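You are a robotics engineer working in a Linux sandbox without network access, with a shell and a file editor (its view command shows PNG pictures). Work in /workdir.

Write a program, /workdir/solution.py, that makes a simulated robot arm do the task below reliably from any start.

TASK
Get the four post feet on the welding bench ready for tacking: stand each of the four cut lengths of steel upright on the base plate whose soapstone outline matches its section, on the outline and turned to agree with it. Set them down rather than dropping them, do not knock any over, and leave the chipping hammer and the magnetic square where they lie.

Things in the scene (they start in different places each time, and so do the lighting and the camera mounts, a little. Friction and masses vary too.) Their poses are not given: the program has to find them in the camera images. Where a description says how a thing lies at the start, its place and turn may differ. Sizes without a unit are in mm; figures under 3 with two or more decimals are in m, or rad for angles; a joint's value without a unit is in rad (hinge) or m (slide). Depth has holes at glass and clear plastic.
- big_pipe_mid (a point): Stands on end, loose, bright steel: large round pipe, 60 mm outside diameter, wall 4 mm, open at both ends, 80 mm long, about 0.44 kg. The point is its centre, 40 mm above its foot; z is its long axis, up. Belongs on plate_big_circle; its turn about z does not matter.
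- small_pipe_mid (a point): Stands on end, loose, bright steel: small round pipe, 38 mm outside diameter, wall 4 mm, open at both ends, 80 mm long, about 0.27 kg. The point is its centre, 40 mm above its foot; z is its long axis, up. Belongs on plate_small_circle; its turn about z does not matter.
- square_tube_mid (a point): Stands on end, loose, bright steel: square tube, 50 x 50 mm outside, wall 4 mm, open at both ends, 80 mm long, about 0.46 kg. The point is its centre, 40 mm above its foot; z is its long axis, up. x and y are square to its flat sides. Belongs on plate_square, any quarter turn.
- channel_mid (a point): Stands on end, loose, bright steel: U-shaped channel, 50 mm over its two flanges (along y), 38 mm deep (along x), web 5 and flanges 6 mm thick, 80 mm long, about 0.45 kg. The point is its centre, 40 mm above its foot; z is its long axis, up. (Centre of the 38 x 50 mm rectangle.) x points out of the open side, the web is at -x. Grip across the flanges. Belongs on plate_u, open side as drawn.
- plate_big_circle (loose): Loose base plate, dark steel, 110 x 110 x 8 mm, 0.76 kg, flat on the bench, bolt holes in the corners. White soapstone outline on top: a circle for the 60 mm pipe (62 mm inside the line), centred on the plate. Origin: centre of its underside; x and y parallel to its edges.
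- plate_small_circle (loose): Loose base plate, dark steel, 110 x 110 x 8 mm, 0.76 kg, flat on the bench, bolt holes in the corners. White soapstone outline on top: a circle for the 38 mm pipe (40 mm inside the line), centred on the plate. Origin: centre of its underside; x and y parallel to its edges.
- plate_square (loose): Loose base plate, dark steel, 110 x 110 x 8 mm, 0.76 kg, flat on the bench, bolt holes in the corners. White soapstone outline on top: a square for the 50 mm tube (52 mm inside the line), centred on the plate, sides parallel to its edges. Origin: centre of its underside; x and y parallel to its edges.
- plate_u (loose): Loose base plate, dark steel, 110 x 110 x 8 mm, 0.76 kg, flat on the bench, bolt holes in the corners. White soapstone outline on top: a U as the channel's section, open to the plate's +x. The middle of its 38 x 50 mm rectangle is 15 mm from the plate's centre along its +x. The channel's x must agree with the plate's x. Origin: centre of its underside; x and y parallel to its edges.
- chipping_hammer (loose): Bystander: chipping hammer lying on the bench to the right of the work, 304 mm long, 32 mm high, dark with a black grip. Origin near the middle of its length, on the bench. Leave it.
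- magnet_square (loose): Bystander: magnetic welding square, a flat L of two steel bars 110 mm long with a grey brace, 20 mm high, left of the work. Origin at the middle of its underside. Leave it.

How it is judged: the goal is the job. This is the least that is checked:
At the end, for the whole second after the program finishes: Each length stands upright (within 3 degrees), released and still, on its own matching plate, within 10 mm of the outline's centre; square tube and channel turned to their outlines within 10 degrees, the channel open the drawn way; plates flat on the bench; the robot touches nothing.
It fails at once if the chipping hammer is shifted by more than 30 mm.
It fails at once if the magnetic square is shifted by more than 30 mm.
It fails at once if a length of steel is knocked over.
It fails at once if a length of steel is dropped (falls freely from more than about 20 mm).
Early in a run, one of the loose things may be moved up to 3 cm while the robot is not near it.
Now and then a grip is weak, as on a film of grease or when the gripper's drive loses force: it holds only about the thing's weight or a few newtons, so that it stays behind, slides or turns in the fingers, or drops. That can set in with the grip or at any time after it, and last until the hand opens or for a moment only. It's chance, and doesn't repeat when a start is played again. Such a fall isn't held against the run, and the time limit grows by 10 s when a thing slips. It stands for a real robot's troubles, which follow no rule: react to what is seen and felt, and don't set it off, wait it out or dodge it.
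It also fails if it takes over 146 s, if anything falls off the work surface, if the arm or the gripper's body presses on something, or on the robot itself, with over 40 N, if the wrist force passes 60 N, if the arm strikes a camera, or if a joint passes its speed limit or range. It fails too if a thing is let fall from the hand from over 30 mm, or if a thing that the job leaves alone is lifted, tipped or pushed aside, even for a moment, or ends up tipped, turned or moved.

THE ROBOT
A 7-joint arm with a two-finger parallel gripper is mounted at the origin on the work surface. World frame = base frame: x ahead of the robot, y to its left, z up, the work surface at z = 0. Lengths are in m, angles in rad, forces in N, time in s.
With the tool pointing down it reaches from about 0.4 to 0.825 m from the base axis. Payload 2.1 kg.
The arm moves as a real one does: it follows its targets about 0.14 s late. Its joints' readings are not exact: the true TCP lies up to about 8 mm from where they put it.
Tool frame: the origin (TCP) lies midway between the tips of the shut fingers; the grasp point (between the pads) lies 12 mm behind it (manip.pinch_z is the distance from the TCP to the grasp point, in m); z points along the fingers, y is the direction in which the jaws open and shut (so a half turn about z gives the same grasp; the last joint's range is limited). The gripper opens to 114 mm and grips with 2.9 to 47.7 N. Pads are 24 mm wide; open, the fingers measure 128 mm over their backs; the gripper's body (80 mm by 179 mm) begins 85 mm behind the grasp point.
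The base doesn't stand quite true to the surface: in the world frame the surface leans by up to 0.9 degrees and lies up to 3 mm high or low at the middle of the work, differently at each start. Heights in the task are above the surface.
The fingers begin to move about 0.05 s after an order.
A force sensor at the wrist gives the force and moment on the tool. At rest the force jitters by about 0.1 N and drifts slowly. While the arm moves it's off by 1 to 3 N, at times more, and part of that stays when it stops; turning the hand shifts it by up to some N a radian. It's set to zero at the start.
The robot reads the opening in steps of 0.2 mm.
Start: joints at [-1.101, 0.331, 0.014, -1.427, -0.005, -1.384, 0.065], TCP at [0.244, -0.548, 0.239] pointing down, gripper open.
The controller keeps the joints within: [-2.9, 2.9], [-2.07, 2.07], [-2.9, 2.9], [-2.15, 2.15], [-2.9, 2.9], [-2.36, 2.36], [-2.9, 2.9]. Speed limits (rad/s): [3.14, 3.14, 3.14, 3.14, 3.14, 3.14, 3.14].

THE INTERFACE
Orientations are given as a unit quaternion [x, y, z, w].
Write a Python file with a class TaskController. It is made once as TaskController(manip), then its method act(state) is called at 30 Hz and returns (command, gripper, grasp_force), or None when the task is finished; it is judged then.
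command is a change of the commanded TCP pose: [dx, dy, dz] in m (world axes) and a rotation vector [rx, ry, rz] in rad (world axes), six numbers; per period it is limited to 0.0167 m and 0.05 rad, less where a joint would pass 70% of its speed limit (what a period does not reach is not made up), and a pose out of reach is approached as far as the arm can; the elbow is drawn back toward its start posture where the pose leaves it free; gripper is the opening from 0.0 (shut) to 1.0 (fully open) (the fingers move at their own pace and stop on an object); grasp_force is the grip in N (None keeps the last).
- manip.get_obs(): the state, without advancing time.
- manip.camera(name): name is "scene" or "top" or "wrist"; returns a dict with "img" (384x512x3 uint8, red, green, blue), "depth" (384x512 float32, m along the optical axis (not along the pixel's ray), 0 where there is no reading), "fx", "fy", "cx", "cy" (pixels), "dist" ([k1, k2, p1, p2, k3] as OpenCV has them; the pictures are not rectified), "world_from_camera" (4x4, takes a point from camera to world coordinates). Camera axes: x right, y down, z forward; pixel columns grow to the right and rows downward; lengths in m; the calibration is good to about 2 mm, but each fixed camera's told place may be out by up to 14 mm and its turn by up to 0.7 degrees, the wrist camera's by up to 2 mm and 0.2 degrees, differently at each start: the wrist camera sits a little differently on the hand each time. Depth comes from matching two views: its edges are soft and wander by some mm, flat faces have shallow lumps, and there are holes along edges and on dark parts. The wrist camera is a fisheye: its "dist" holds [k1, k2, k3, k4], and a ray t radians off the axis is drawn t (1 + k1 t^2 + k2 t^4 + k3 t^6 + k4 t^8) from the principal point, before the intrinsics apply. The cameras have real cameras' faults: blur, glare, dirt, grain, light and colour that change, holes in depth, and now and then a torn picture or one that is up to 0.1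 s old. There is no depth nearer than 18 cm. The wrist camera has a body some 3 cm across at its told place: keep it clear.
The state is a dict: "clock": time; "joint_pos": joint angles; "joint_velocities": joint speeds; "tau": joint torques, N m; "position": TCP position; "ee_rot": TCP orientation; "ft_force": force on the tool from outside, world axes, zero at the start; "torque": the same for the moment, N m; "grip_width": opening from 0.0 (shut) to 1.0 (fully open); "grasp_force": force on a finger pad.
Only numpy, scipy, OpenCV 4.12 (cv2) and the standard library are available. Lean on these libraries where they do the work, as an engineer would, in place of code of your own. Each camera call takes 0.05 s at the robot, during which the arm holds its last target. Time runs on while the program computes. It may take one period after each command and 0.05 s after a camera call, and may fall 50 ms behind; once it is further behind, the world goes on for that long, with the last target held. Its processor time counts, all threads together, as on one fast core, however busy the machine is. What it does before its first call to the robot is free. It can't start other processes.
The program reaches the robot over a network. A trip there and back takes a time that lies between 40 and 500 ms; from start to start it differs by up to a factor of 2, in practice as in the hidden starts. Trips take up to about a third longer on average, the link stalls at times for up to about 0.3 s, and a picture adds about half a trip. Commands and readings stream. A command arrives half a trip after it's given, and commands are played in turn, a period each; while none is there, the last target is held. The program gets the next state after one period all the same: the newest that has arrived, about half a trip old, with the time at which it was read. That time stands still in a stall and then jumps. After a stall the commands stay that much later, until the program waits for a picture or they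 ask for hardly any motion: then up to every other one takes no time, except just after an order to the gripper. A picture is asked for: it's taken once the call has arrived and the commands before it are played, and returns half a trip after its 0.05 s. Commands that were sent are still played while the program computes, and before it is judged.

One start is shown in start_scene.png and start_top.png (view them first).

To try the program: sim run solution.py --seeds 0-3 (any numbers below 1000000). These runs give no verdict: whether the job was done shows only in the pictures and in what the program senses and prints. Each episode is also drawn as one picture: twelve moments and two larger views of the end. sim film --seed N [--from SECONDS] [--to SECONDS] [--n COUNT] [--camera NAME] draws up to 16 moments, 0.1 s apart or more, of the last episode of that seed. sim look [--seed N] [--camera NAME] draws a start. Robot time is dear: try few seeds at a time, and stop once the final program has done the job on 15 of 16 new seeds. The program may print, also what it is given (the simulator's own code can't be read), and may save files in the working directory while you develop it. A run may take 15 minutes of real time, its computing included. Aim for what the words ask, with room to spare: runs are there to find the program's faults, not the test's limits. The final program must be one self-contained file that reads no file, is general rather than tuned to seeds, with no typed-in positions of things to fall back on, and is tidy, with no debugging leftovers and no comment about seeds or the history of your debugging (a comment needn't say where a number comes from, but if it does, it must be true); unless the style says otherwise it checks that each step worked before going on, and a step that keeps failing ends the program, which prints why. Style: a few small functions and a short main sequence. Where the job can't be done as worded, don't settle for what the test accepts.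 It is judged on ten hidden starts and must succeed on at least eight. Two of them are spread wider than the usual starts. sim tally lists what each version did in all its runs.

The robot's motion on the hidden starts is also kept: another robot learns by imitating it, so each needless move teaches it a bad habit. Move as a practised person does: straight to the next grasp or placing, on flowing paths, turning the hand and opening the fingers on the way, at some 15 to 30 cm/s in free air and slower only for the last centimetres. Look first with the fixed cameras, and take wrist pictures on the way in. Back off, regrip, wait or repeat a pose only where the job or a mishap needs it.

View /workdir/start_scene.png

View /workdir/start_top.png

```bash
cd /workdir; ls -la; sim --help; sim run --help; sim look --help; sim film --help; nproc; python3 -V
```

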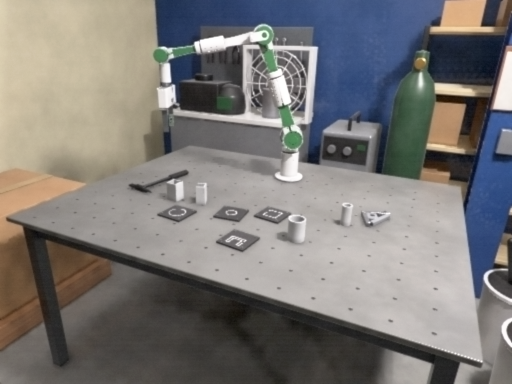

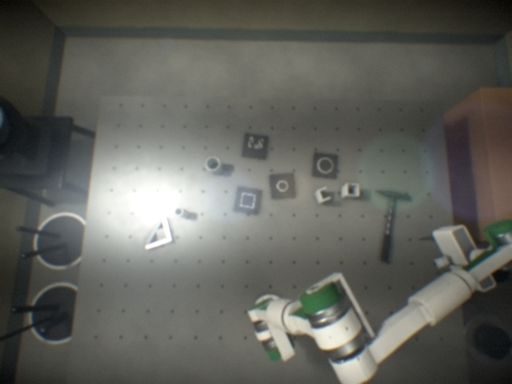

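```text
total 488
drwxr-xr-x  3 agent agent   4096 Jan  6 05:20 .
drwxr-xr-x 23 root  root    4096 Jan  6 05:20 ..
drwxr-xr-x  2 agent agent   4096 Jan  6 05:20 pics
-rw-r--r--  1 agent agent 242891 Jan  1  1970 start_scene.png
-rw-r--r--  1 agent agent 240662 Jan  1  1970 start_top.png
usage: sim [-h] {run,look,film,tally} ...

positional arguments:
  {run,look,film,tally}

options:
  -h, --help            show this help message and exit
usage: sim run [-h] [--seeds SEEDS] [--film] program

positional arguments:
  program

options:
  -h, --help     show this help message and exit
  --seeds SEEDS
  --film
usage: sim look [-h] [--seed SEED] [--camera CAMERA]

options:
  -h, --help       show this help message and exit
  --seed SEED
  --camera CAMERA
usage: sim film [-h] [--seed SEED] [--from START] [--to STOP] [--n N]
                [--camera CAMERA]

options:
  -h, --help       show this help message and exit
  --seed SEED
  --from START
  --to STOP
  --n N
  --camera CAMERA
4
Python 3.13.15
```

```bash
cd /workdir; mkdir -p data; cat > probe.py <<'E'
import numpy as np, pickle, time
from scipy.spatial.transform import Rotation as R
class TaskController:
    def __init__(s,m):
        s.m=m; s.g=s.run(); s.first=True
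    def act(s,st):
        s.st=st
        return next(s.g,None)
    def run(s):
        m=s.m; out={}; log=[]
        print(s.st, m.pinch_z, [a for a in dir(m) if a[0]!='_'])
        for n in ('top','scene','wrist'):
            out[n]=m.camera(n); print(n,m.get_obs()['clock'],{k:v for k,v in out[n].items() if k not in('img','depth')})
        out['st0']=s.st
        p=np.array(s.st['position']); 
        for k,goal in enumerate([[.5,-.2,.25],[.55,0,.25],[.55,0,.16],[.55,.2,.2]]):
            d=np.array(goal)-p; n=int(np.linalg.norm(d)/.2*30)+10
            u=np.linspace(0,1,n+1); u=u*u*(3-2*u)
            for du in np.diff(u):
                p=p+d*du
                log.append((p.copy(),s.st)); yield np.r_[d*du,0,0,0],1.0,None
            for i in range(25):
                log.append((p.copy(),s.st)); yield np.zeros(6),1.0,None
            out['w%d'%k]=m.camera('wrist'); out['s%d'%k]=m.get_obs()
        out['log']=log
        pickle.dump(out,open('data/probe_%d.pkl'%int(out['top']['img'].sum()%100000),'wb'))
E
sim run probe.py --seeds 0-1; ls data pics
```

```text
seed 0: ran (12.72 s)
  peaks (forces smoothed over 0.04 s; joint_speed as a share of its limit): {'wrist_N': 1.12, 'joint_speed': 0.16}
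  printed:
    {'clock': 0.0, 'joint_pos': array([-1.09938704e+00,  3.30590765e-01,  1.73670679e-02, -1.43147719e+00,
            5.18722186e-05, -1.38366817e+00,  6.60115973e-02]), 'joint_velocities': array([ 0.00147082, -0.00067328,  0.0015589 ,  0.00072084,  0.01340429,
            0.00109871, -0.00119873]), 'tau': array([ -0.10683707, -23.76572035,  -0.94545157,  10.04668005,
            -0.43111563,  -0.27628572,   0.02385607]), 'position': array([ 0.24716077, -0.54487369,  0.23638579]), 'ee_rot': array([ 8.39467106e-01, -5.43399202e-01, -4.04819279e-04, -3.48157206e-03]), 'ft_force': array([0., 0., 0.]), 'torque': array([-0.00154582, -0.00099989, -0.00232515]), 'grasp_force': 0.0, 'grip_width': 1.0002466091245374} 0.0115 ['MotionError', 'camera', 'get_obs', 'pinch_z']
    top 0.2167 {'fx': 277.78133333333335, 'fy': 277.78133333333335, 'cx': 269.644, 'cy': 194.46533333333335, 'dist': array([0., 0., 0., 0., 0.]), 'world_from_camera': array([[-0.01299073, -0.98510954,  0.17143637,  0.27837677],
           [-0.99988991,  0.01402749,  0.00483746,  0.00550589],
           [-0.00717025, -0.17135466, -0.98518332,  1.1857724 ],
           [ 0.        ,  0.        ,  0.        ,  1.        ]])}
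    scene 0.5167 {'fx': 379.62666666666667, 'fy': 379.62666666666667, 'cx': 251.76666666666668, 'cy': 194.27333333333334, 'dist': array([0.0033, 0.    , 0.    , 0.    , 0.    ]), 'world_from_camera': array([[-0.4167078 ,  0.36649952, -0.83188504,  1.71881181],
           [ 0.90877627,  0.1900184 , -0.37150867,  0.59664353],
           [ 0.02191571, -0.91080794, -0.41224821,  0.68632462],
           [ 0.        ,  0.        ,  0.        ,  1.        ]])}
    wrist 0.8167 {'fx': 240.1632, 'fy': 240.3296, 'cx': 248.4184, 'cy': 201.7048, 'dist': array([-0.02291,  0.00038, -0.00085, -0.00023]), 'world_from_camera': array([[-0.91257397, -0.39774219, -0.09492049,  0.2836169 ],
           [-0.40888709,  0.8850485 ,  0.22248709, -0.6061403 ],
           [-0.00448326,  0.24184769, -0.97030387,  0.41446853],
           [ 0.        ,  0.        ,  0.        ,  1.        ]])}
seed 1: ran (12.39 s)
  peaks (forces smoothed over 0.04 s; joint_speed as a share of its limit): {'wrist_N': 1.05, 'joint_speed': 0.17}
  printed:
    {'clock': 0.0, 'joint_pos': array([-1.10212305e+00,  3.30616881e-01,  1.70719532e-02, -1.42731458e+00,
           -1.00461799e-04, -1.38366105e+00,  6.46420180e-02]), 'joint_velocities': array([-0.00173677, -0.00014477, -0.00018215,  0.00075793,  0.00027613,
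            0.00205565, -0.00257725]), 'tau': array([ 4.22138864e-01, -2.39339081e+01, -6.57528832e-01,  1.25066384e+01,
           -3.39264360e-01, -2.72510811e-01,  9.22554359e-03]), 'position': array([ 0.24628275, -0.54719651,  0.23822733]), 'ee_rot': array([ 0.83902629, -0.54408408,  0.00134977, -0.00236333]), 'ft_force': array([0., 0., 0.]), 'torque': array([ 0.00229448, -0.00524967,  0.00155317]), 'grasp_force': 0.0, 'grip_width': 1.0002466091245374} 0.0115 ['MotionError', 'camera', 'get_obs', 'pinch_z']
    top 0.1917 {'fx': 277.78133333333335, 'fy': 277.78133333333335, 'cx': 269.644, 'cy': 194.46533333333335, 'dist': array([0., 0., 0., 0., 0.]), 'world_from_camera': array([[-0.02002285, -0.98566317,  0.16753268,  0.2646864 ],
           [-0.99977221,  0.02097776,  0.00393186,  0.02966622],
           [-0.00738995, -0.16741579, -0.98585868,  1.20094286],
           [ 0.        ,  0.        ,  0.        ,  1.        ]])}
    scene 0.45 {'fx': 379.62666666666667, 'fy': 379.62666666666667, 'cx': 251.76666666666668, 'cy': 194.27333333333334, 'dist': array([0.0033, 0.    , 0.    , 0.    , 0.    ]), 'world_from_camera': array([[-0.40330403,  0.34929296, -0.84577792,  1.7330638 ],
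           [ 0.91495968,  0.16802039, -0.36690315,  0.58153557],
           [ 0.01395125, -0.92182622, -0.38735228,  0.61836575],
           [ 0.        ,  0.        ,  0.        ,  1.        ]])}
    wrist 0.7083 {'fx': 240.1632, 'fy': 240.3296, 'cx': 248.4184, 'cy': 201.7048, 'dist': array([-0.02291,  0.00038, -0.00085, -0.00023]), 'world_from_camera': array([[-0.91335467, -0.39646227, -0.09274114,  0.28216133],
           [-0.40713974,  0.88675979,  0.21884767, -0.60796735],
           [-0.00452573,  0.23764414, -0.97134174,  0.41664207],
           [ 0.        ,  0.        ,  0.        ,  1.        ]])}
seed 0 drawn, picture: /workdir/pics/film_2_0.png
seed 1 drawn, picture: /workdir/pics/film_2_1.png
2 run
data:
probe_54358.pkl
probe_84849.pkl

pics:
film_2_0.png
film_2_1.png
```

```bash
cd /workdir; cat > v.py <<'E'
import pickle,sys,numpy as np,cv2,glob
from scipy.spatial.transform import Rotation as R
np.set_printoptions(precision=4,suppress=True,linewidth=150)
for i,f in enumerate(sorted(glob.glob('data/probe*'))):
    o=pickle.load(open(f,'rb'))
    rows=[]
    for n in ['top','scene','w0','w1','w2','w3']:
        c=o[n]; d=c['depth']; 
        lo,hi=np.percentile(d[d>0],[1,90])
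        dv=cv2.applyColorMap(np.clip((d-lo)/(hi-lo)*255,0,255).astype('u1'),cv2.COLORMAP_TURBO); dv[d==0]=0
        rows.append(np.vstack([c['img'][...,::-1],dv]))
    cv2.imwrite(f'pics/p{i}.png',np.vstack([np.hstack(rows[:3]),np.hstack(rows[3:])]))
    for k in range(4):
        s=o['s%d'%k]; T=np.eye(4); T[:3,:3]=R.from_quat(s['ee_rot']).as_matrix(); T[:3,3]=s['position']
        print(s['position'],s['ft_force'],s['joint_pos']);print(np.linalg.inv(T)@o['w%d'%k]['world_from_camera'])
    for p,s in o['log'][::6]: print(round(s['clock'],3),p,s['position'],s['ft_force'])
E
python3 v.py | head -120
```

View /workdir/pics/p0.png

View /workdir/pics/p1.png

View /workdir/pics/film_2_0.png

```text
[ 0.4977 -0.201   0.2503] [-0.0838  0.0441 -0.256 ] [-0.4196  0.179   0.1229 -1.5918 -0.0224 -1.372   0.858 ]
[[-0.001  -0.9714 -0.2374  0.0702]
 [ 1.     -0.0011  0.0006 -0.009 ]
 [-0.0009 -0.2374  0.9714 -0.1783]
 [ 0.      0.      0.      1.    ]]
[ 0.5477 -0.001   0.2503] [-0.2133 -0.1382 -0.0348] [-0.0452  0.2004  0.1329 -1.5659 -0.027  -1.3771  1.2423]
[[-0.0007 -0.9714 -0.2374  0.0701]
 [ 1.     -0.0008  0.0007 -0.0092]
 [-0.0008 -0.2374  0.9714 -0.1784]
 [ 0.      0.      0.      1.    ]]
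[ 0.5463 -0.0011  0.1592] [-0.1214 -0.1038 -0.0104] [ 0.0209  0.2654  0.0545 -1.696  -0.0155 -1.1833  1.2313]
[[-0.0004 -0.9715 -0.2372  0.0701]
 [ 1.     -0.0005  0.0003 -0.0093]
 [-0.0004 -0.2372  0.9715 -0.1785]
 [ 0.      0.      0.      1.    ]]
[0.5477 0.199  0.2003] [0.1477 0.0869 0.1221] [ 0.3405  0.3024  0.0915 -1.5498 -0.0285 -1.2907  1.5877]
[[-0.0006 -0.9714 -0.2374  0.0701]
 [ 1.     -0.0008  0.0007 -0.0092]
 [-0.0009 -0.2374  0.9714 -0.1784]
 [ 0.      0.      0.      1.    ]]
0.0 [ 0.2464 -0.547   0.2382] [ 0.2463 -0.5472  0.2382] [0. 0. 0.]
0.908 [ 0.2527 -0.5385  0.2385] [ 0.246  -0.5473  0.2382] [-0.1256  0.1827 -0.2891]
1.108 [ 0.267  -0.5188  0.2392] [ 0.2478 -0.546   0.2404] [-0.8406 -0.1214 -0.0326]
1.308 [ 0.2879 -0.4903  0.2402] [ 0.2562 -0.5319  0.2402] [-0.791   0.1952  1.2468]
1.508 [ 0.3136 -0.4551  0.2414] [ 0.2732 -0.5085  0.2404] [-0.4645 -0.0023  0.3299]
1.708 [ 0.3426 -0.4155  0.2427] [ 0.2966 -0.4768  0.2414] [-1.0855 -0.7034 -0.8599]
1.9 [ 0.3731 -0.3736  0.2441] [ 0.3228 -0.4412  0.2427] [0.1273 0.5064 1.3872]
2.1 [ 0.4037 -0.3317  0.2455] [ 0.3525 -0.4006  0.2442] [-0.2267  0.1906 -0.1023]
2.308 [ 0.4327 -0.2921  0.2469] [ 0.3844 -0.3568  0.2457] [1.2575 0.0702 1.1766]
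2.5 [ 0.4584 -0.2569  0.2481] [ 0.4135 -0.3176  0.2471] [0.851  0.78   0.2875]
2.708 [ 0.4793 -0.2284  0.249 ] [ 0.4419 -0.2771  0.2478] [ 0.2676 -1.9     0.61  ]
2.908 [ 0.4936 -0.2087  0.2497] [ 0.4643 -0.2424  0.2491] [-0.4349 -0.4816 -0.1714]
3.108 [ 0.4999 -0.2002  0.25  ] [ 0.4826 -0.2179  0.2502] [ 0.3915 -0.6933 -0.2932]
3.308 [ 0.5  -0.2   0.25] [ 0.4945 -0.2038  0.2504] [-0.2771  0.6616 -0.3331]
3.508 [ 0.5  -0.2   0.25] [ 0.4975 -0.2008  0.2503] [-0.518   0.0778 -0.0171]
3.708 [ 0.5  -0.2   0.25] [ 0.4974 -0.2016  0.2503] [ 0.0186  0.097  -0.3534]
3.908 [ 0.5  -0.2   0.25] [ 0.4972 -0.2023  0.2503] [-0.4034  0.1013  0.0776]
4.375 [ 0.5014 -0.1944  0.25  ] [ 0.4977 -0.2009  0.2503] [-0.007   0.1174  0.0015]
4.575 [ 0.5078 -0.1688  0.25  ] [ 0.4978 -0.2003  0.2503] [ 0.3565 -0.1833  0.264 ]
4.775 [ 0.5176 -0.1296  0.25  ] [ 0.5012 -0.1888  0.2504] [ 0.0145 -0.952   0.2475]
4.975 [ 0.5287 -0.0851  0.25  ] [ 0.5104 -0.1552  0.2503] [-0.6855 -1.0317  1.0433]
5.175 [ 0.5392 -0.0432  0.25  ] [ 0.5211 -0.113   0.2504] [-0.3761 -1.246   0.38  ]
5.375 [ 0.547  -0.0122  0.25  ] [ 0.5308 -0.0671  0.2503] [-0.719  -0.5899 -1.9203]
5.575 [ 0.55 -0.    0.25] [ 0.5399 -0.026   0.2503] [ 1.2164  0.154  -0.1326]
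5.775 [ 0.55 -0.    0.25] [ 0.5459 -0.0034  0.2504] [-0.2687  0.6925 -0.1954]
5.975 [ 0.55 -0.    0.25] [ 0.5475 -0.0002  0.2503] [-0.7222 -0.094  -0.0965]
6.167 [ 0.55 -0.    0.25] [ 0.5477 -0.0013  0.2503] [-0.2103 -0.2248 -0.0911]
6.367 [ 0.55 -0.    0.25] [ 0.5477 -0.0013  0.2503] [-0.3645 -0.1659 -0.2025]
6.85 [ 0.55   -0.      0.2391] [ 0.5477 -0.001   0.2503] [-0.1419  0.0291  0.0682]
7.05 [ 0.55   -0.      0.2079] [ 0.548  -0.0011  0.2491] [ 0.2859 -0.1286  0.387 ]
7.25 [ 0.55   -0.      0.1752] [ 0.5492 -0.0009  0.2266] [-0.0984 -0.4228 -0.0906]
7.442 [ 0.55 -0.    0.16] [ 0.5487 -0.0009  0.1946] [-0.1309  0.4811  1.2385]
7.65 [ 0.55 -0.    0.16] [ 0.5482 -0.0009  0.1673] [-0.4059 -0.7787 -0.0469]
7.85 [ 0.55 -0.    0.16] [ 0.548  -0.0009  0.1611] [-0.3285  0.2288  0.1271]
8.05 [ 0.55 -0.    0.16] [ 0.5477 -0.001   0.1605] [-0.1757  0.299   0.0558]
8.25 [ 0.55 -0.    0.16] [ 0.5471 -0.001   0.1599] [-0.1909 -0.0808  0.0729]
8.717 [0.55   0.0086 0.1617] [ 0.547  -0.001   0.1597] [-0.2147 -0.0225 -0.0739]
8.917 [0.55   0.0371 0.1674] [ 0.5478 -0.0004  0.1605] [-0.7408  0.121  -0.2214]
9.117 [0.55   0.0777 0.1755] [0.5467 0.0137 0.1628] [-0.4734 -0.5915  0.3683]
9.317 [0.55   0.1223 0.1845] [0.5471 0.0545 0.1693] [ 0.171   0.2099 -0.8331]
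9.508 [0.55   0.1629 0.1926] [0.5483 0.0973 0.1787] [-0.5444 -0.3185 -0.6727]
9.717 [0.55   0.1914 0.1983] [0.5478 0.143  0.1893] [ 0.2597 -0.4771  0.4192]
9.917 [0.55 0.2  0.2 ] [0.5474 0.1792 0.1965] [-0.3534  0.5421 -0.1653]
10.117 [0.55 0.2  0.2 ] [0.5473 0.1976 0.1999] [ 0.2406 -0.3389  0.5243]
10.308 [0.55 0.2  0.2 ] [0.5476 0.1996 0.2003] [ 0.2868 -0.3071  0.0105]
10.508 [0.55 0.2  0.2 ] [0.5478 0.1987 0.2003] [ 0.2142 -0.0413  0.1449]
10.717 [0.55 0.2  0.2 ] [0.5478 0.1988 0.2003] [-0.2159 -0.0349  0.0604]
[ 0.4968 -0.2033  0.2522] [-0.2562  0.1536 -0.1518] [-0.4231  0.1785  0.1218 -1.5883 -0.0221 -1.3761  0.8531]
[[-0.0006 -0.9714 -0.2374  0.0701]
 [ 1.     -0.0008  0.0007 -0.0092]
 [-0.0009 -0.2374  0.9714 -0.1783]
 [ 0.      0.      0.      1.    ]]
[ 0.5468 -0.0033  0.2521] [-0.1702  0.2829 -0.2481] [-0.0491  0.1979  0.1324 -1.5648 -0.0266 -1.3806  1.2378]
[[-0.0006 -0.9714 -0.2374  0.0701]
 [ 1.     -0.0008  0.0007 -0.0092]
 [-0.0008 -0.2374  0.9714 -0.1784]
 [ 0.      0.      0.      1.    ]]
[ 0.5456 -0.0034  0.1611] [-0.155   0.0165 -0.1863] [ 0.0172  0.2623  0.0539 -1.6954 -0.0152 -1.1867  1.2269]
[[-0.0005 -0.9714 -0.2374  0.0701]
 [ 1.     -0.0006  0.0006 -0.0092]
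 [-0.0007 -0.2374  0.9714 -0.1784]
 [ 0.      0.      0.      1.    ]]
[0.5468 0.1967 0.2022] [-0.3094  0.0303 -0.1211] [ 0.337   0.298   0.0918 -1.5514 -0.0281 -1.2935  1.5845]
[[-0.0005 -0.9714 -0.2374  0.0701]
 [ 1.     -0.0007  0.0007 -0.0092]
 [-0.0008 -0.2374  0.9714 -0.1784]
 [ 0.      0.      0.      1.    ]]
0.0 [ 0.2473 -0.5447  0.2364] [ 0.2472 -0.5449  0.2364] [0. 0. 0.]
1.017 [ 0.2535 -0.5362  0.2367] [ 0.247  -0.5449  0.2364] [-0.1936 -0.2542 -0.1879]
1.217 [ 0.2678 -0.5167  0.2375] [ 0.2468 -0.5448  0.2377] [ 0.4244 -0.1579 -0.3488]
1.425 [ 0.2886 -0.4883  0.2386] [ 0.2535 -0.5342  0.239 ] [-0.1491 -0.3486 -1.2857]
1.617 [ 0.3142 -0.4534  0.24  ] [ 0.2692 -0.5132  0.2401] [-0.6339  0.6294  0.5606]
1.817 [ 0.3431 -0.414   0.2416] [ 0.2921 -0.4828  0.2413] [-0.5407  0.1646 -0.9702]
2.025 [ 0.3736 -0.3724  0.2432] [ 0.32  -0.445  0.243] [ 0.6556  0.1047 -0.5829]
2.217 [ 0.4041 -0.3309  0.2448] [ 0.3481 -0.4066  0.2446] [-1.4697 -1.0912  0.464 ]
2.417 [ 0.4329 -0.2915  0.2464] [ 0.3794 -0.3643  0.2462] [ 0.1979  0.2178 -0.1598]
2.617 [ 0.4586 -0.2565  0.2478] [ 0.41   -0.3228  0.2479] [-0.291  -0.3719 -0.4344]
2.817 [ 0.4793 -0.2282  0.2489] [ 0.4375 -0.2841  0.249 ] [ 0.3379  0.3743 -0.3307]
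3.008 [ 0.4936 -0.2087  0.2497] [ 0.459  -0.2508  0.2501] [-1.5312 -1.6277  0.4128]
3.217 [ 0.4999 -0.2002  0.25  ] [ 0.4789 -0.2233  0.2516] [-0.3929 -0.9486  0.5699]
3.417 [ 0.5  -0.2   0.25] [ 0.492  -0.208   0.2521] [-0.9446 -0.2104  0.3936]
3.625 [ 0.5  -0.2   0.25] [ 0.4967 -0.203   0.2521] [-0.2716 -0.0255 -0.4892]
3.825 [ 0.5  -0.2   0.25] [ 0.4966 -0.2036  0.2521] [-0.3407 -0.1173 -0.2031]
4.017 [ 0.5  -0.2   0.25] [ 0.4967 -0.2035  0.2521] [-0.4343  0.1208 -0.2244]
4.533 [ 0.5014 -0.1944  0.25  ] [ 0.4968 -0.2033  0.2521] [-0.2439  0.1385 -0.4452]
4.725 [ 0.5078 -0.1688  0.25  ] [ 0.4969 -0.2031  0.2522] [ 0.0208 -0.0539 -0.2071]
4.933 [ 0.5176 -0.1296  0.25  ] [ 0.4986 -0.1963  0.2523] [ 0.2913 -0.5684  0.488 ]
5.133 [ 0.5287 -0.0851  0.25  ] [ 0.5079 -0.1631  0.2521] [-1.8973 -0.8241 -1.9675]
5.333 [ 0.5392 -0.0432  0.25  ] [ 0.5193 -0.1195  0.2522] [ 0.1386 -0.5823 -0.6742]
5.542 [ 0.547  -0.0121  0.25  ] [ 0.5299 -0.0707  0.2522] [-0.1826  0.0882  1.2942]
5.742 [0.55 0.   0.25] [ 0.5383 -0.0318  0.2521] [ 0.5485 -0.6606  1.0906]
5.942 [0.55 0.   0.25] [ 0.5446 -0.0075  0.2522] [0.7067 0.1308 0.3114]
6.125 [0.55 0.   0.25] [ 0.5466 -0.0023  0.2522] [-0.1884  0.2036 -0.0944]
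6.333 [0.55 0.   0.25] [ 0.5468 -0.0036  0.2521] [-0.0912 -0.1362 -0.1134]
6.542 [0.55 0.   0.25] [ 0.5468 -0.0036  0.2521] [-0.1412  0.0456 -0.0989]
7.05 [0.55   0.     0.2391] [ 0.5468 -0.0033  0.2522] [-0.0109 -0.0604 -0.0393]
7.242 [0.55   0.     0.2079] [ 0.5472 -0.0033  0.2517] [-0.0225  0.3176 -0.4071]
7.45 [0.55   0.     0.1752] [ 0.5484 -0.0032  0.2347] [-0.5603  1.3458  0.4841]
7.65 [ 0.55 -0.    0.16] [ 0.5478 -0.0032  0.2019] [-1.1379 -0.5252 -0.3292]
7.85 [ 0.55 -0.    0.16] [ 0.5474 -0.0032  0.1728] [ 0.4627  0.1849 -0.0291]
```

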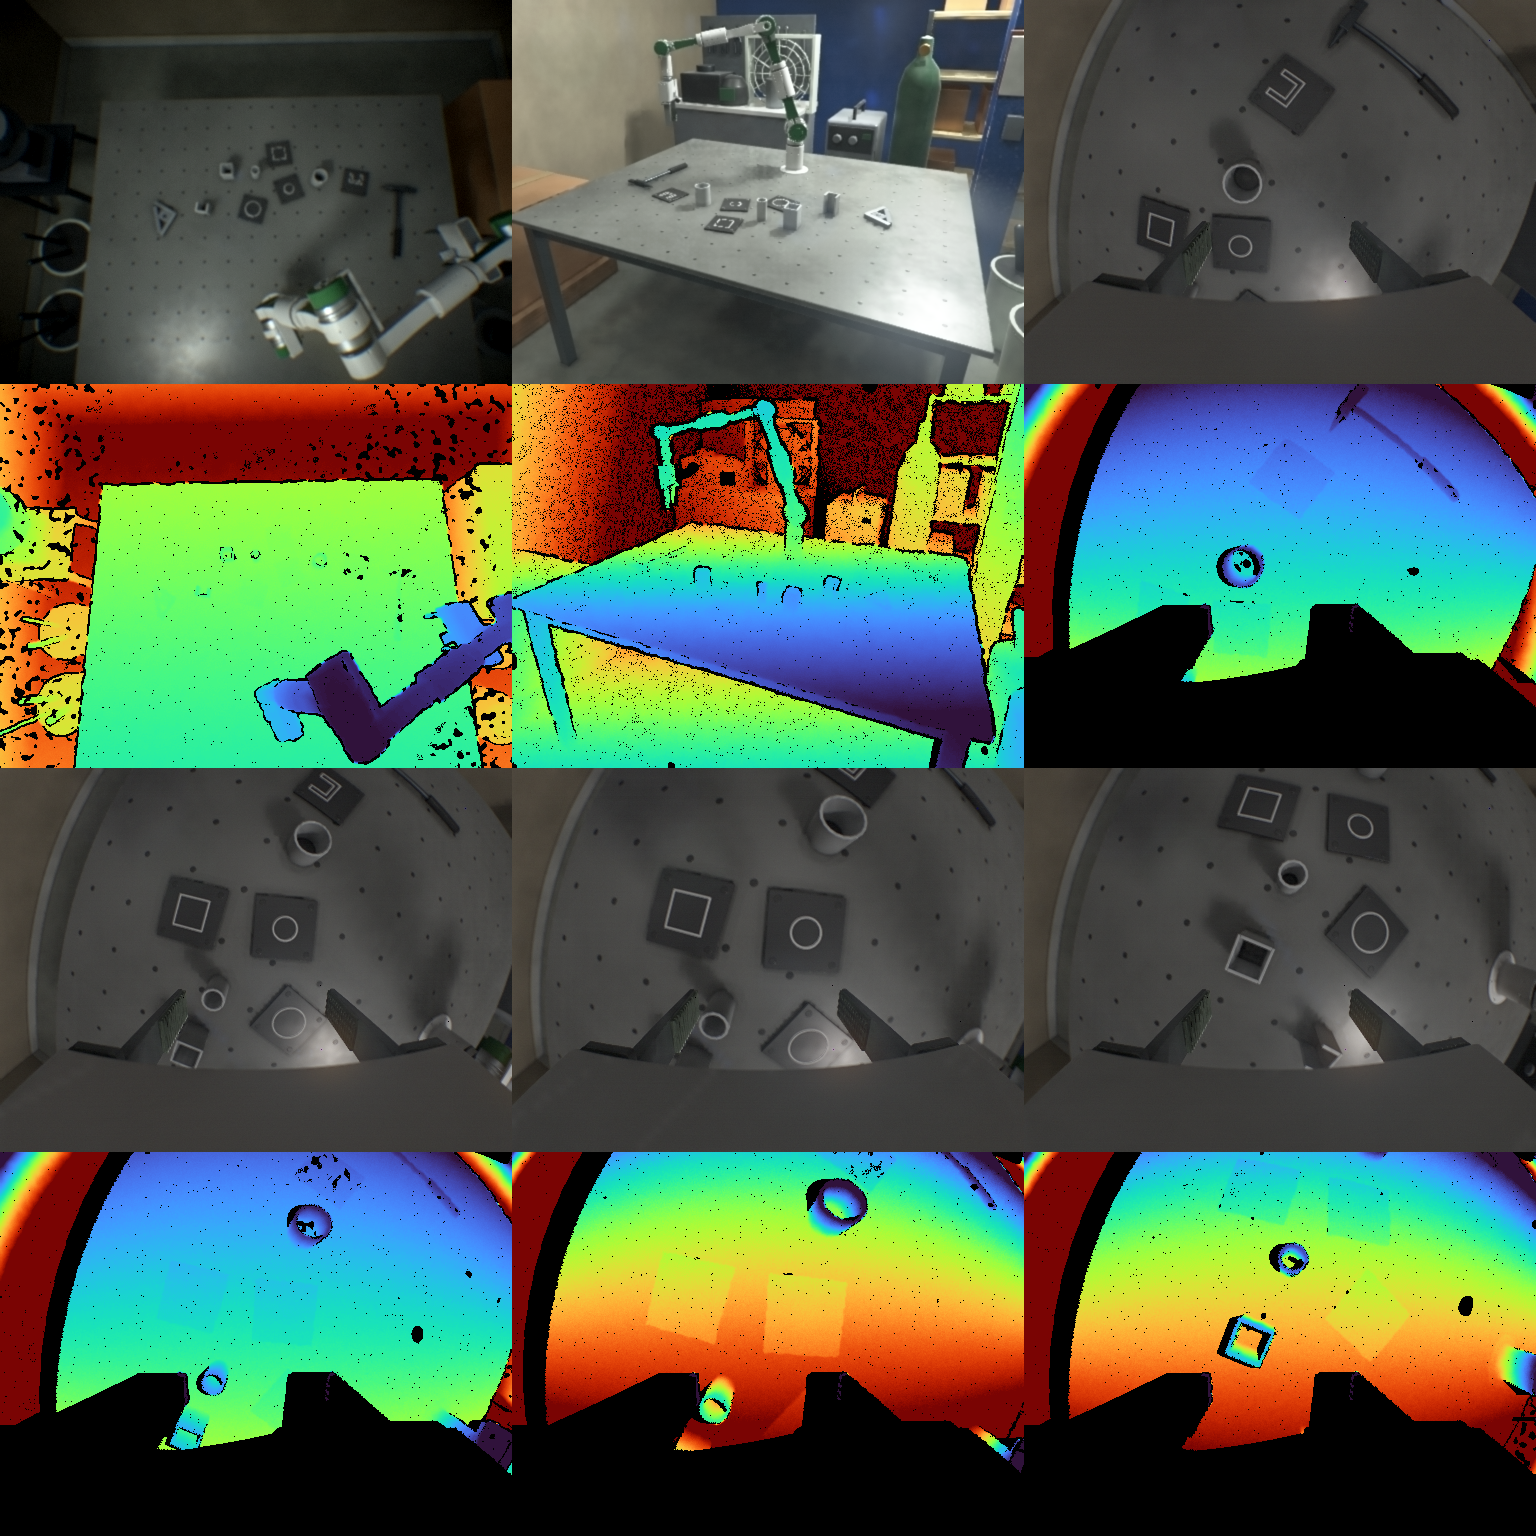

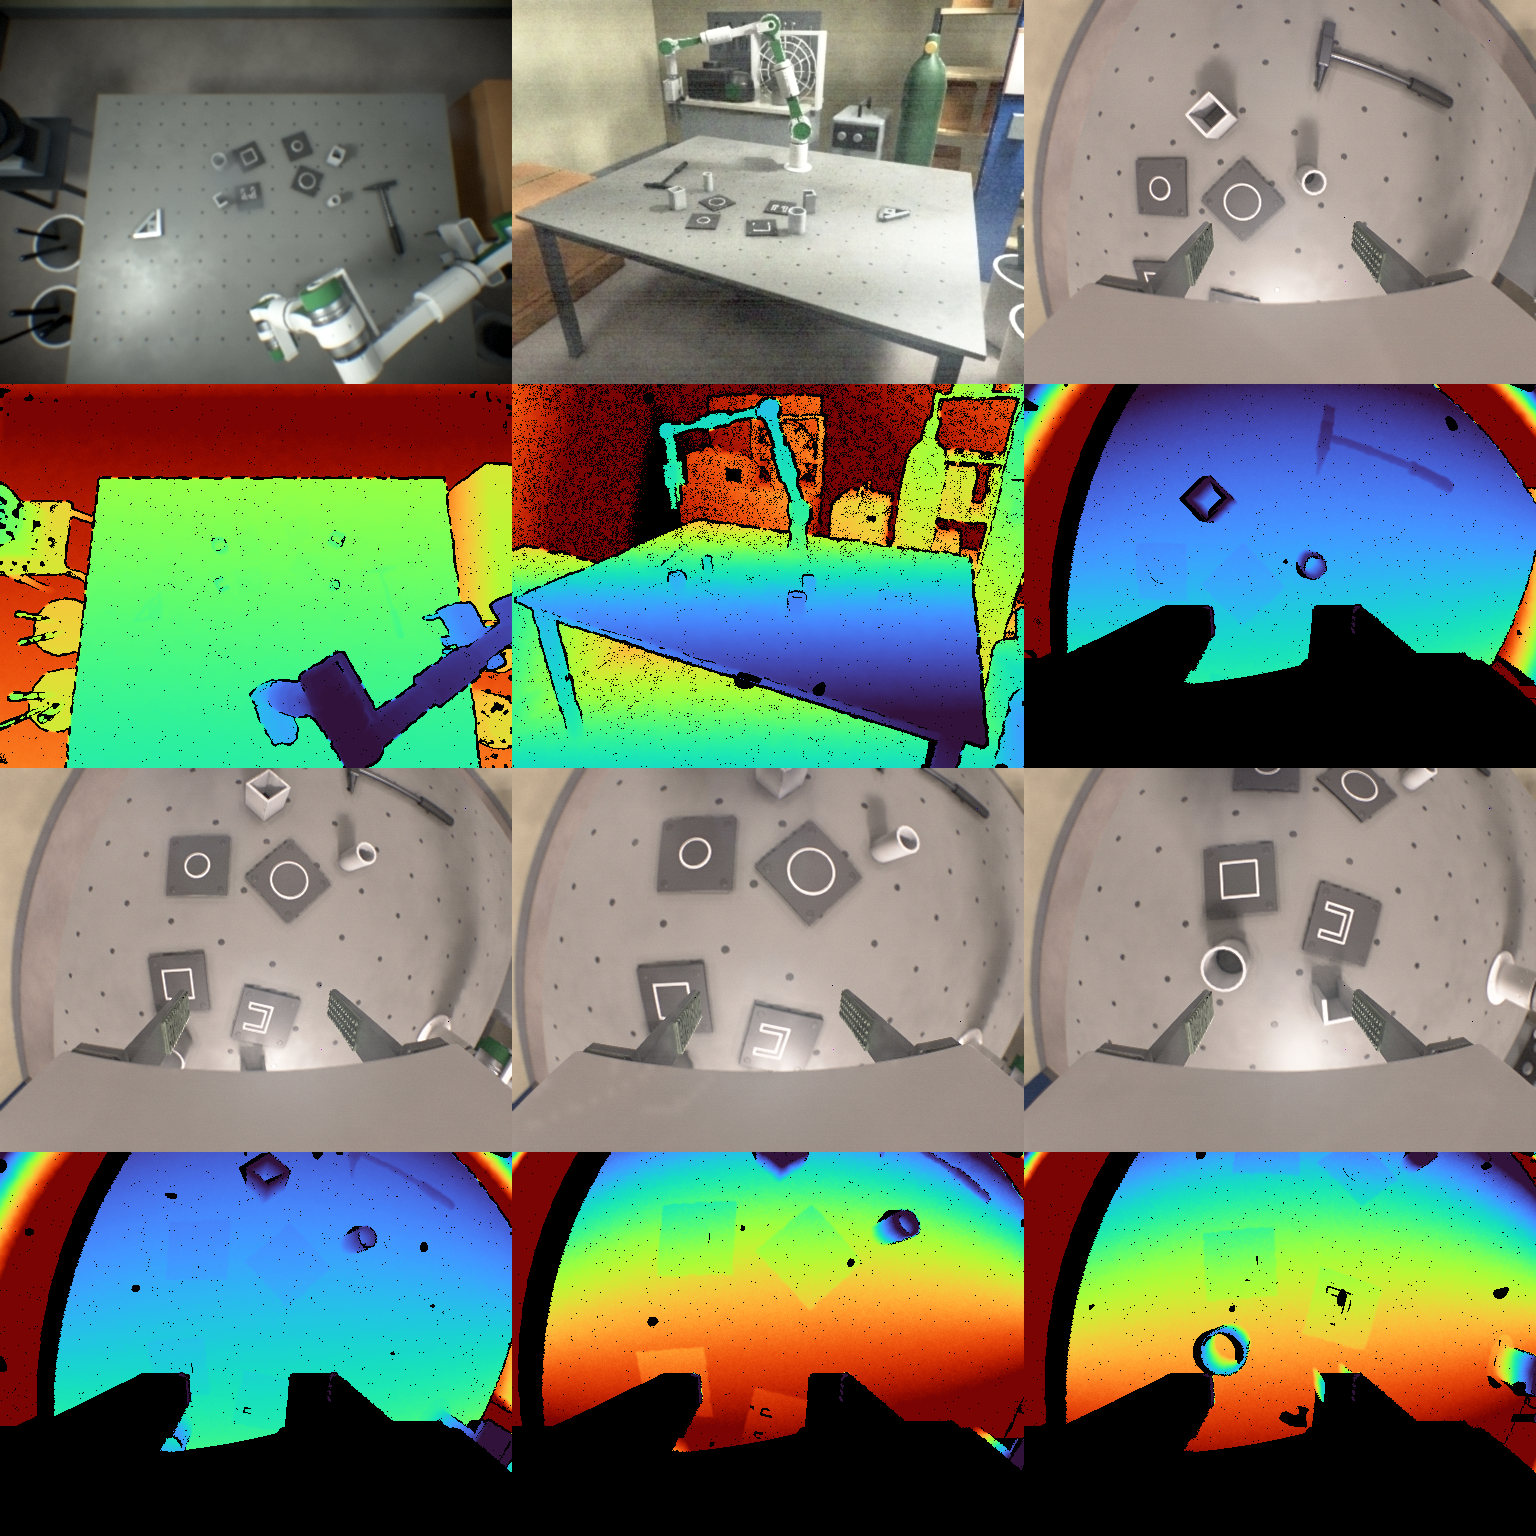

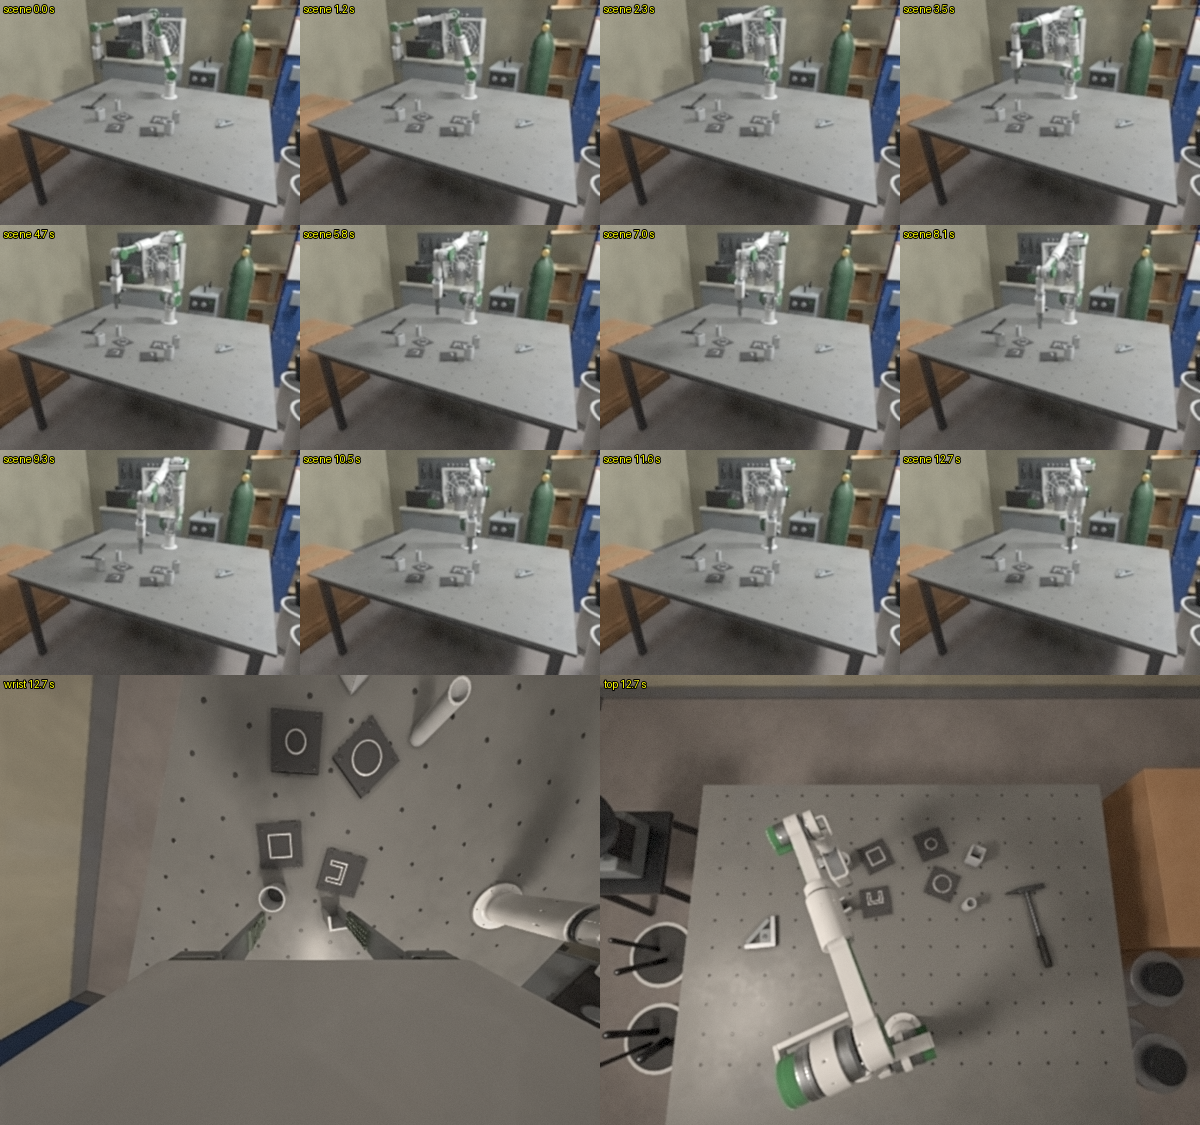

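```bash
cd /workdir; cat > probe2.py <<'E'
import numpy as np, pickle, time
class TaskController:
    def __init__(s,m):
        s.m=m; s.g=s.run()
    def act(s,st):
        s.st=st
        return next(s.g,None)
    def run(s):
        m=s.m; out={}
        for n in ('top','scene'):
            out[n]=m.camera(n)
        d=np.r_[np.array([.47,0,.27])-s.st['position'],0,0,1.15]
        u=np.linspace(0,1,61); u=u*u*(3-2*u)
        for du in np.diff(u): yield d*du,1.0,None
        for i in range(6): yield np.zeros(6),1.0,None
        out['wrist']=m.camera('wrist')
        k=int(out['top']['img'].sum()%1000000); print(k, m.get_obs()['clock'])
        pickle.dump(out,open('data/s_%d.pkl'%k,'wb'))
E
sim run probe2.py --seeds 2-21 | grep -v -e drawn -e peaks -e printed | paste - - | tee data/s.txt
cat > v2.py <<'E'
import pickle,numpy as np,cv2,re
L=[]
for l in open('data/s.txt'):
    m=re.match(r'seed (\d+).*\)\s+(\d+)',l)
    if m: 
        o=pickle.load(open(f'data/s_{m[2]}.pkl','rb')); pickle.dump(o,open(f'data/seed{m[1]}.pkl','wb')); L.append(o)
T=[cv2.resize(o['top']['img'][110:260,140:400,::-1],None,fx=1.5,fy=1.5,interpolation=cv2.INTER_CUBIC) for o in L]
cv2.imwrite('pics/a.png',np.vstack([np.hstack(T[i:i+4]) for i in range(0,20,4)]))
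T=[o['wrist']['img'][30:300,60:450,::-1] for o in L]
cv2.imwrite('pics/b.png',np.vstack([np.hstack(T[i:i+4]) for i in range(0,20,4)]))
E
python3 v2.py; rm data/s_*.pkl
```

View /workdir/pics/a.png

View /workdir/pics/b.png

```text
seed 2: ran (4.33 s)	    672990 2.95
seed 3: ran (4.42 s)	    154873 3.0333
seed 4: ran (4.29 s)	    673690 2.925
seed 5: ran (4.24 s)	    487460 2.875
seed 6: ran (4.76 s)	    961687 3.3583
seed 7: ran (4.36 s)	    618030 2.9833
seed 8: ran (4.45 s)	    549700 3.0833
seed 9: ran (4.4 s)	    107415 3.025
seed 10: ran (4.48 s)	    925977 3.1
seed 11: ran (4.15 s)	    329066 2.7917
seed 12: ran (4.24 s)	    944207 2.875
seed 13: ran (4.26 s)	    899444 2.8917
seed 14: ran (4.51 s)	    170873 3.1167
seed 15: ran (4.38 s)	    449014 2.9917
seed 16: ran (4.43 s)	    156408 3.0417
seed 17: ran (4.53 s)	    750747 3.125
seed 18: ran (4.47 s)	    524246 3.1
seed 19: ran (4.42 s)	    710041 3.0417
seed 20: ran (4.33 s)	    832955 2.975
seed 21: ran (4.43 s)	    321138 3.0417
20 run
```

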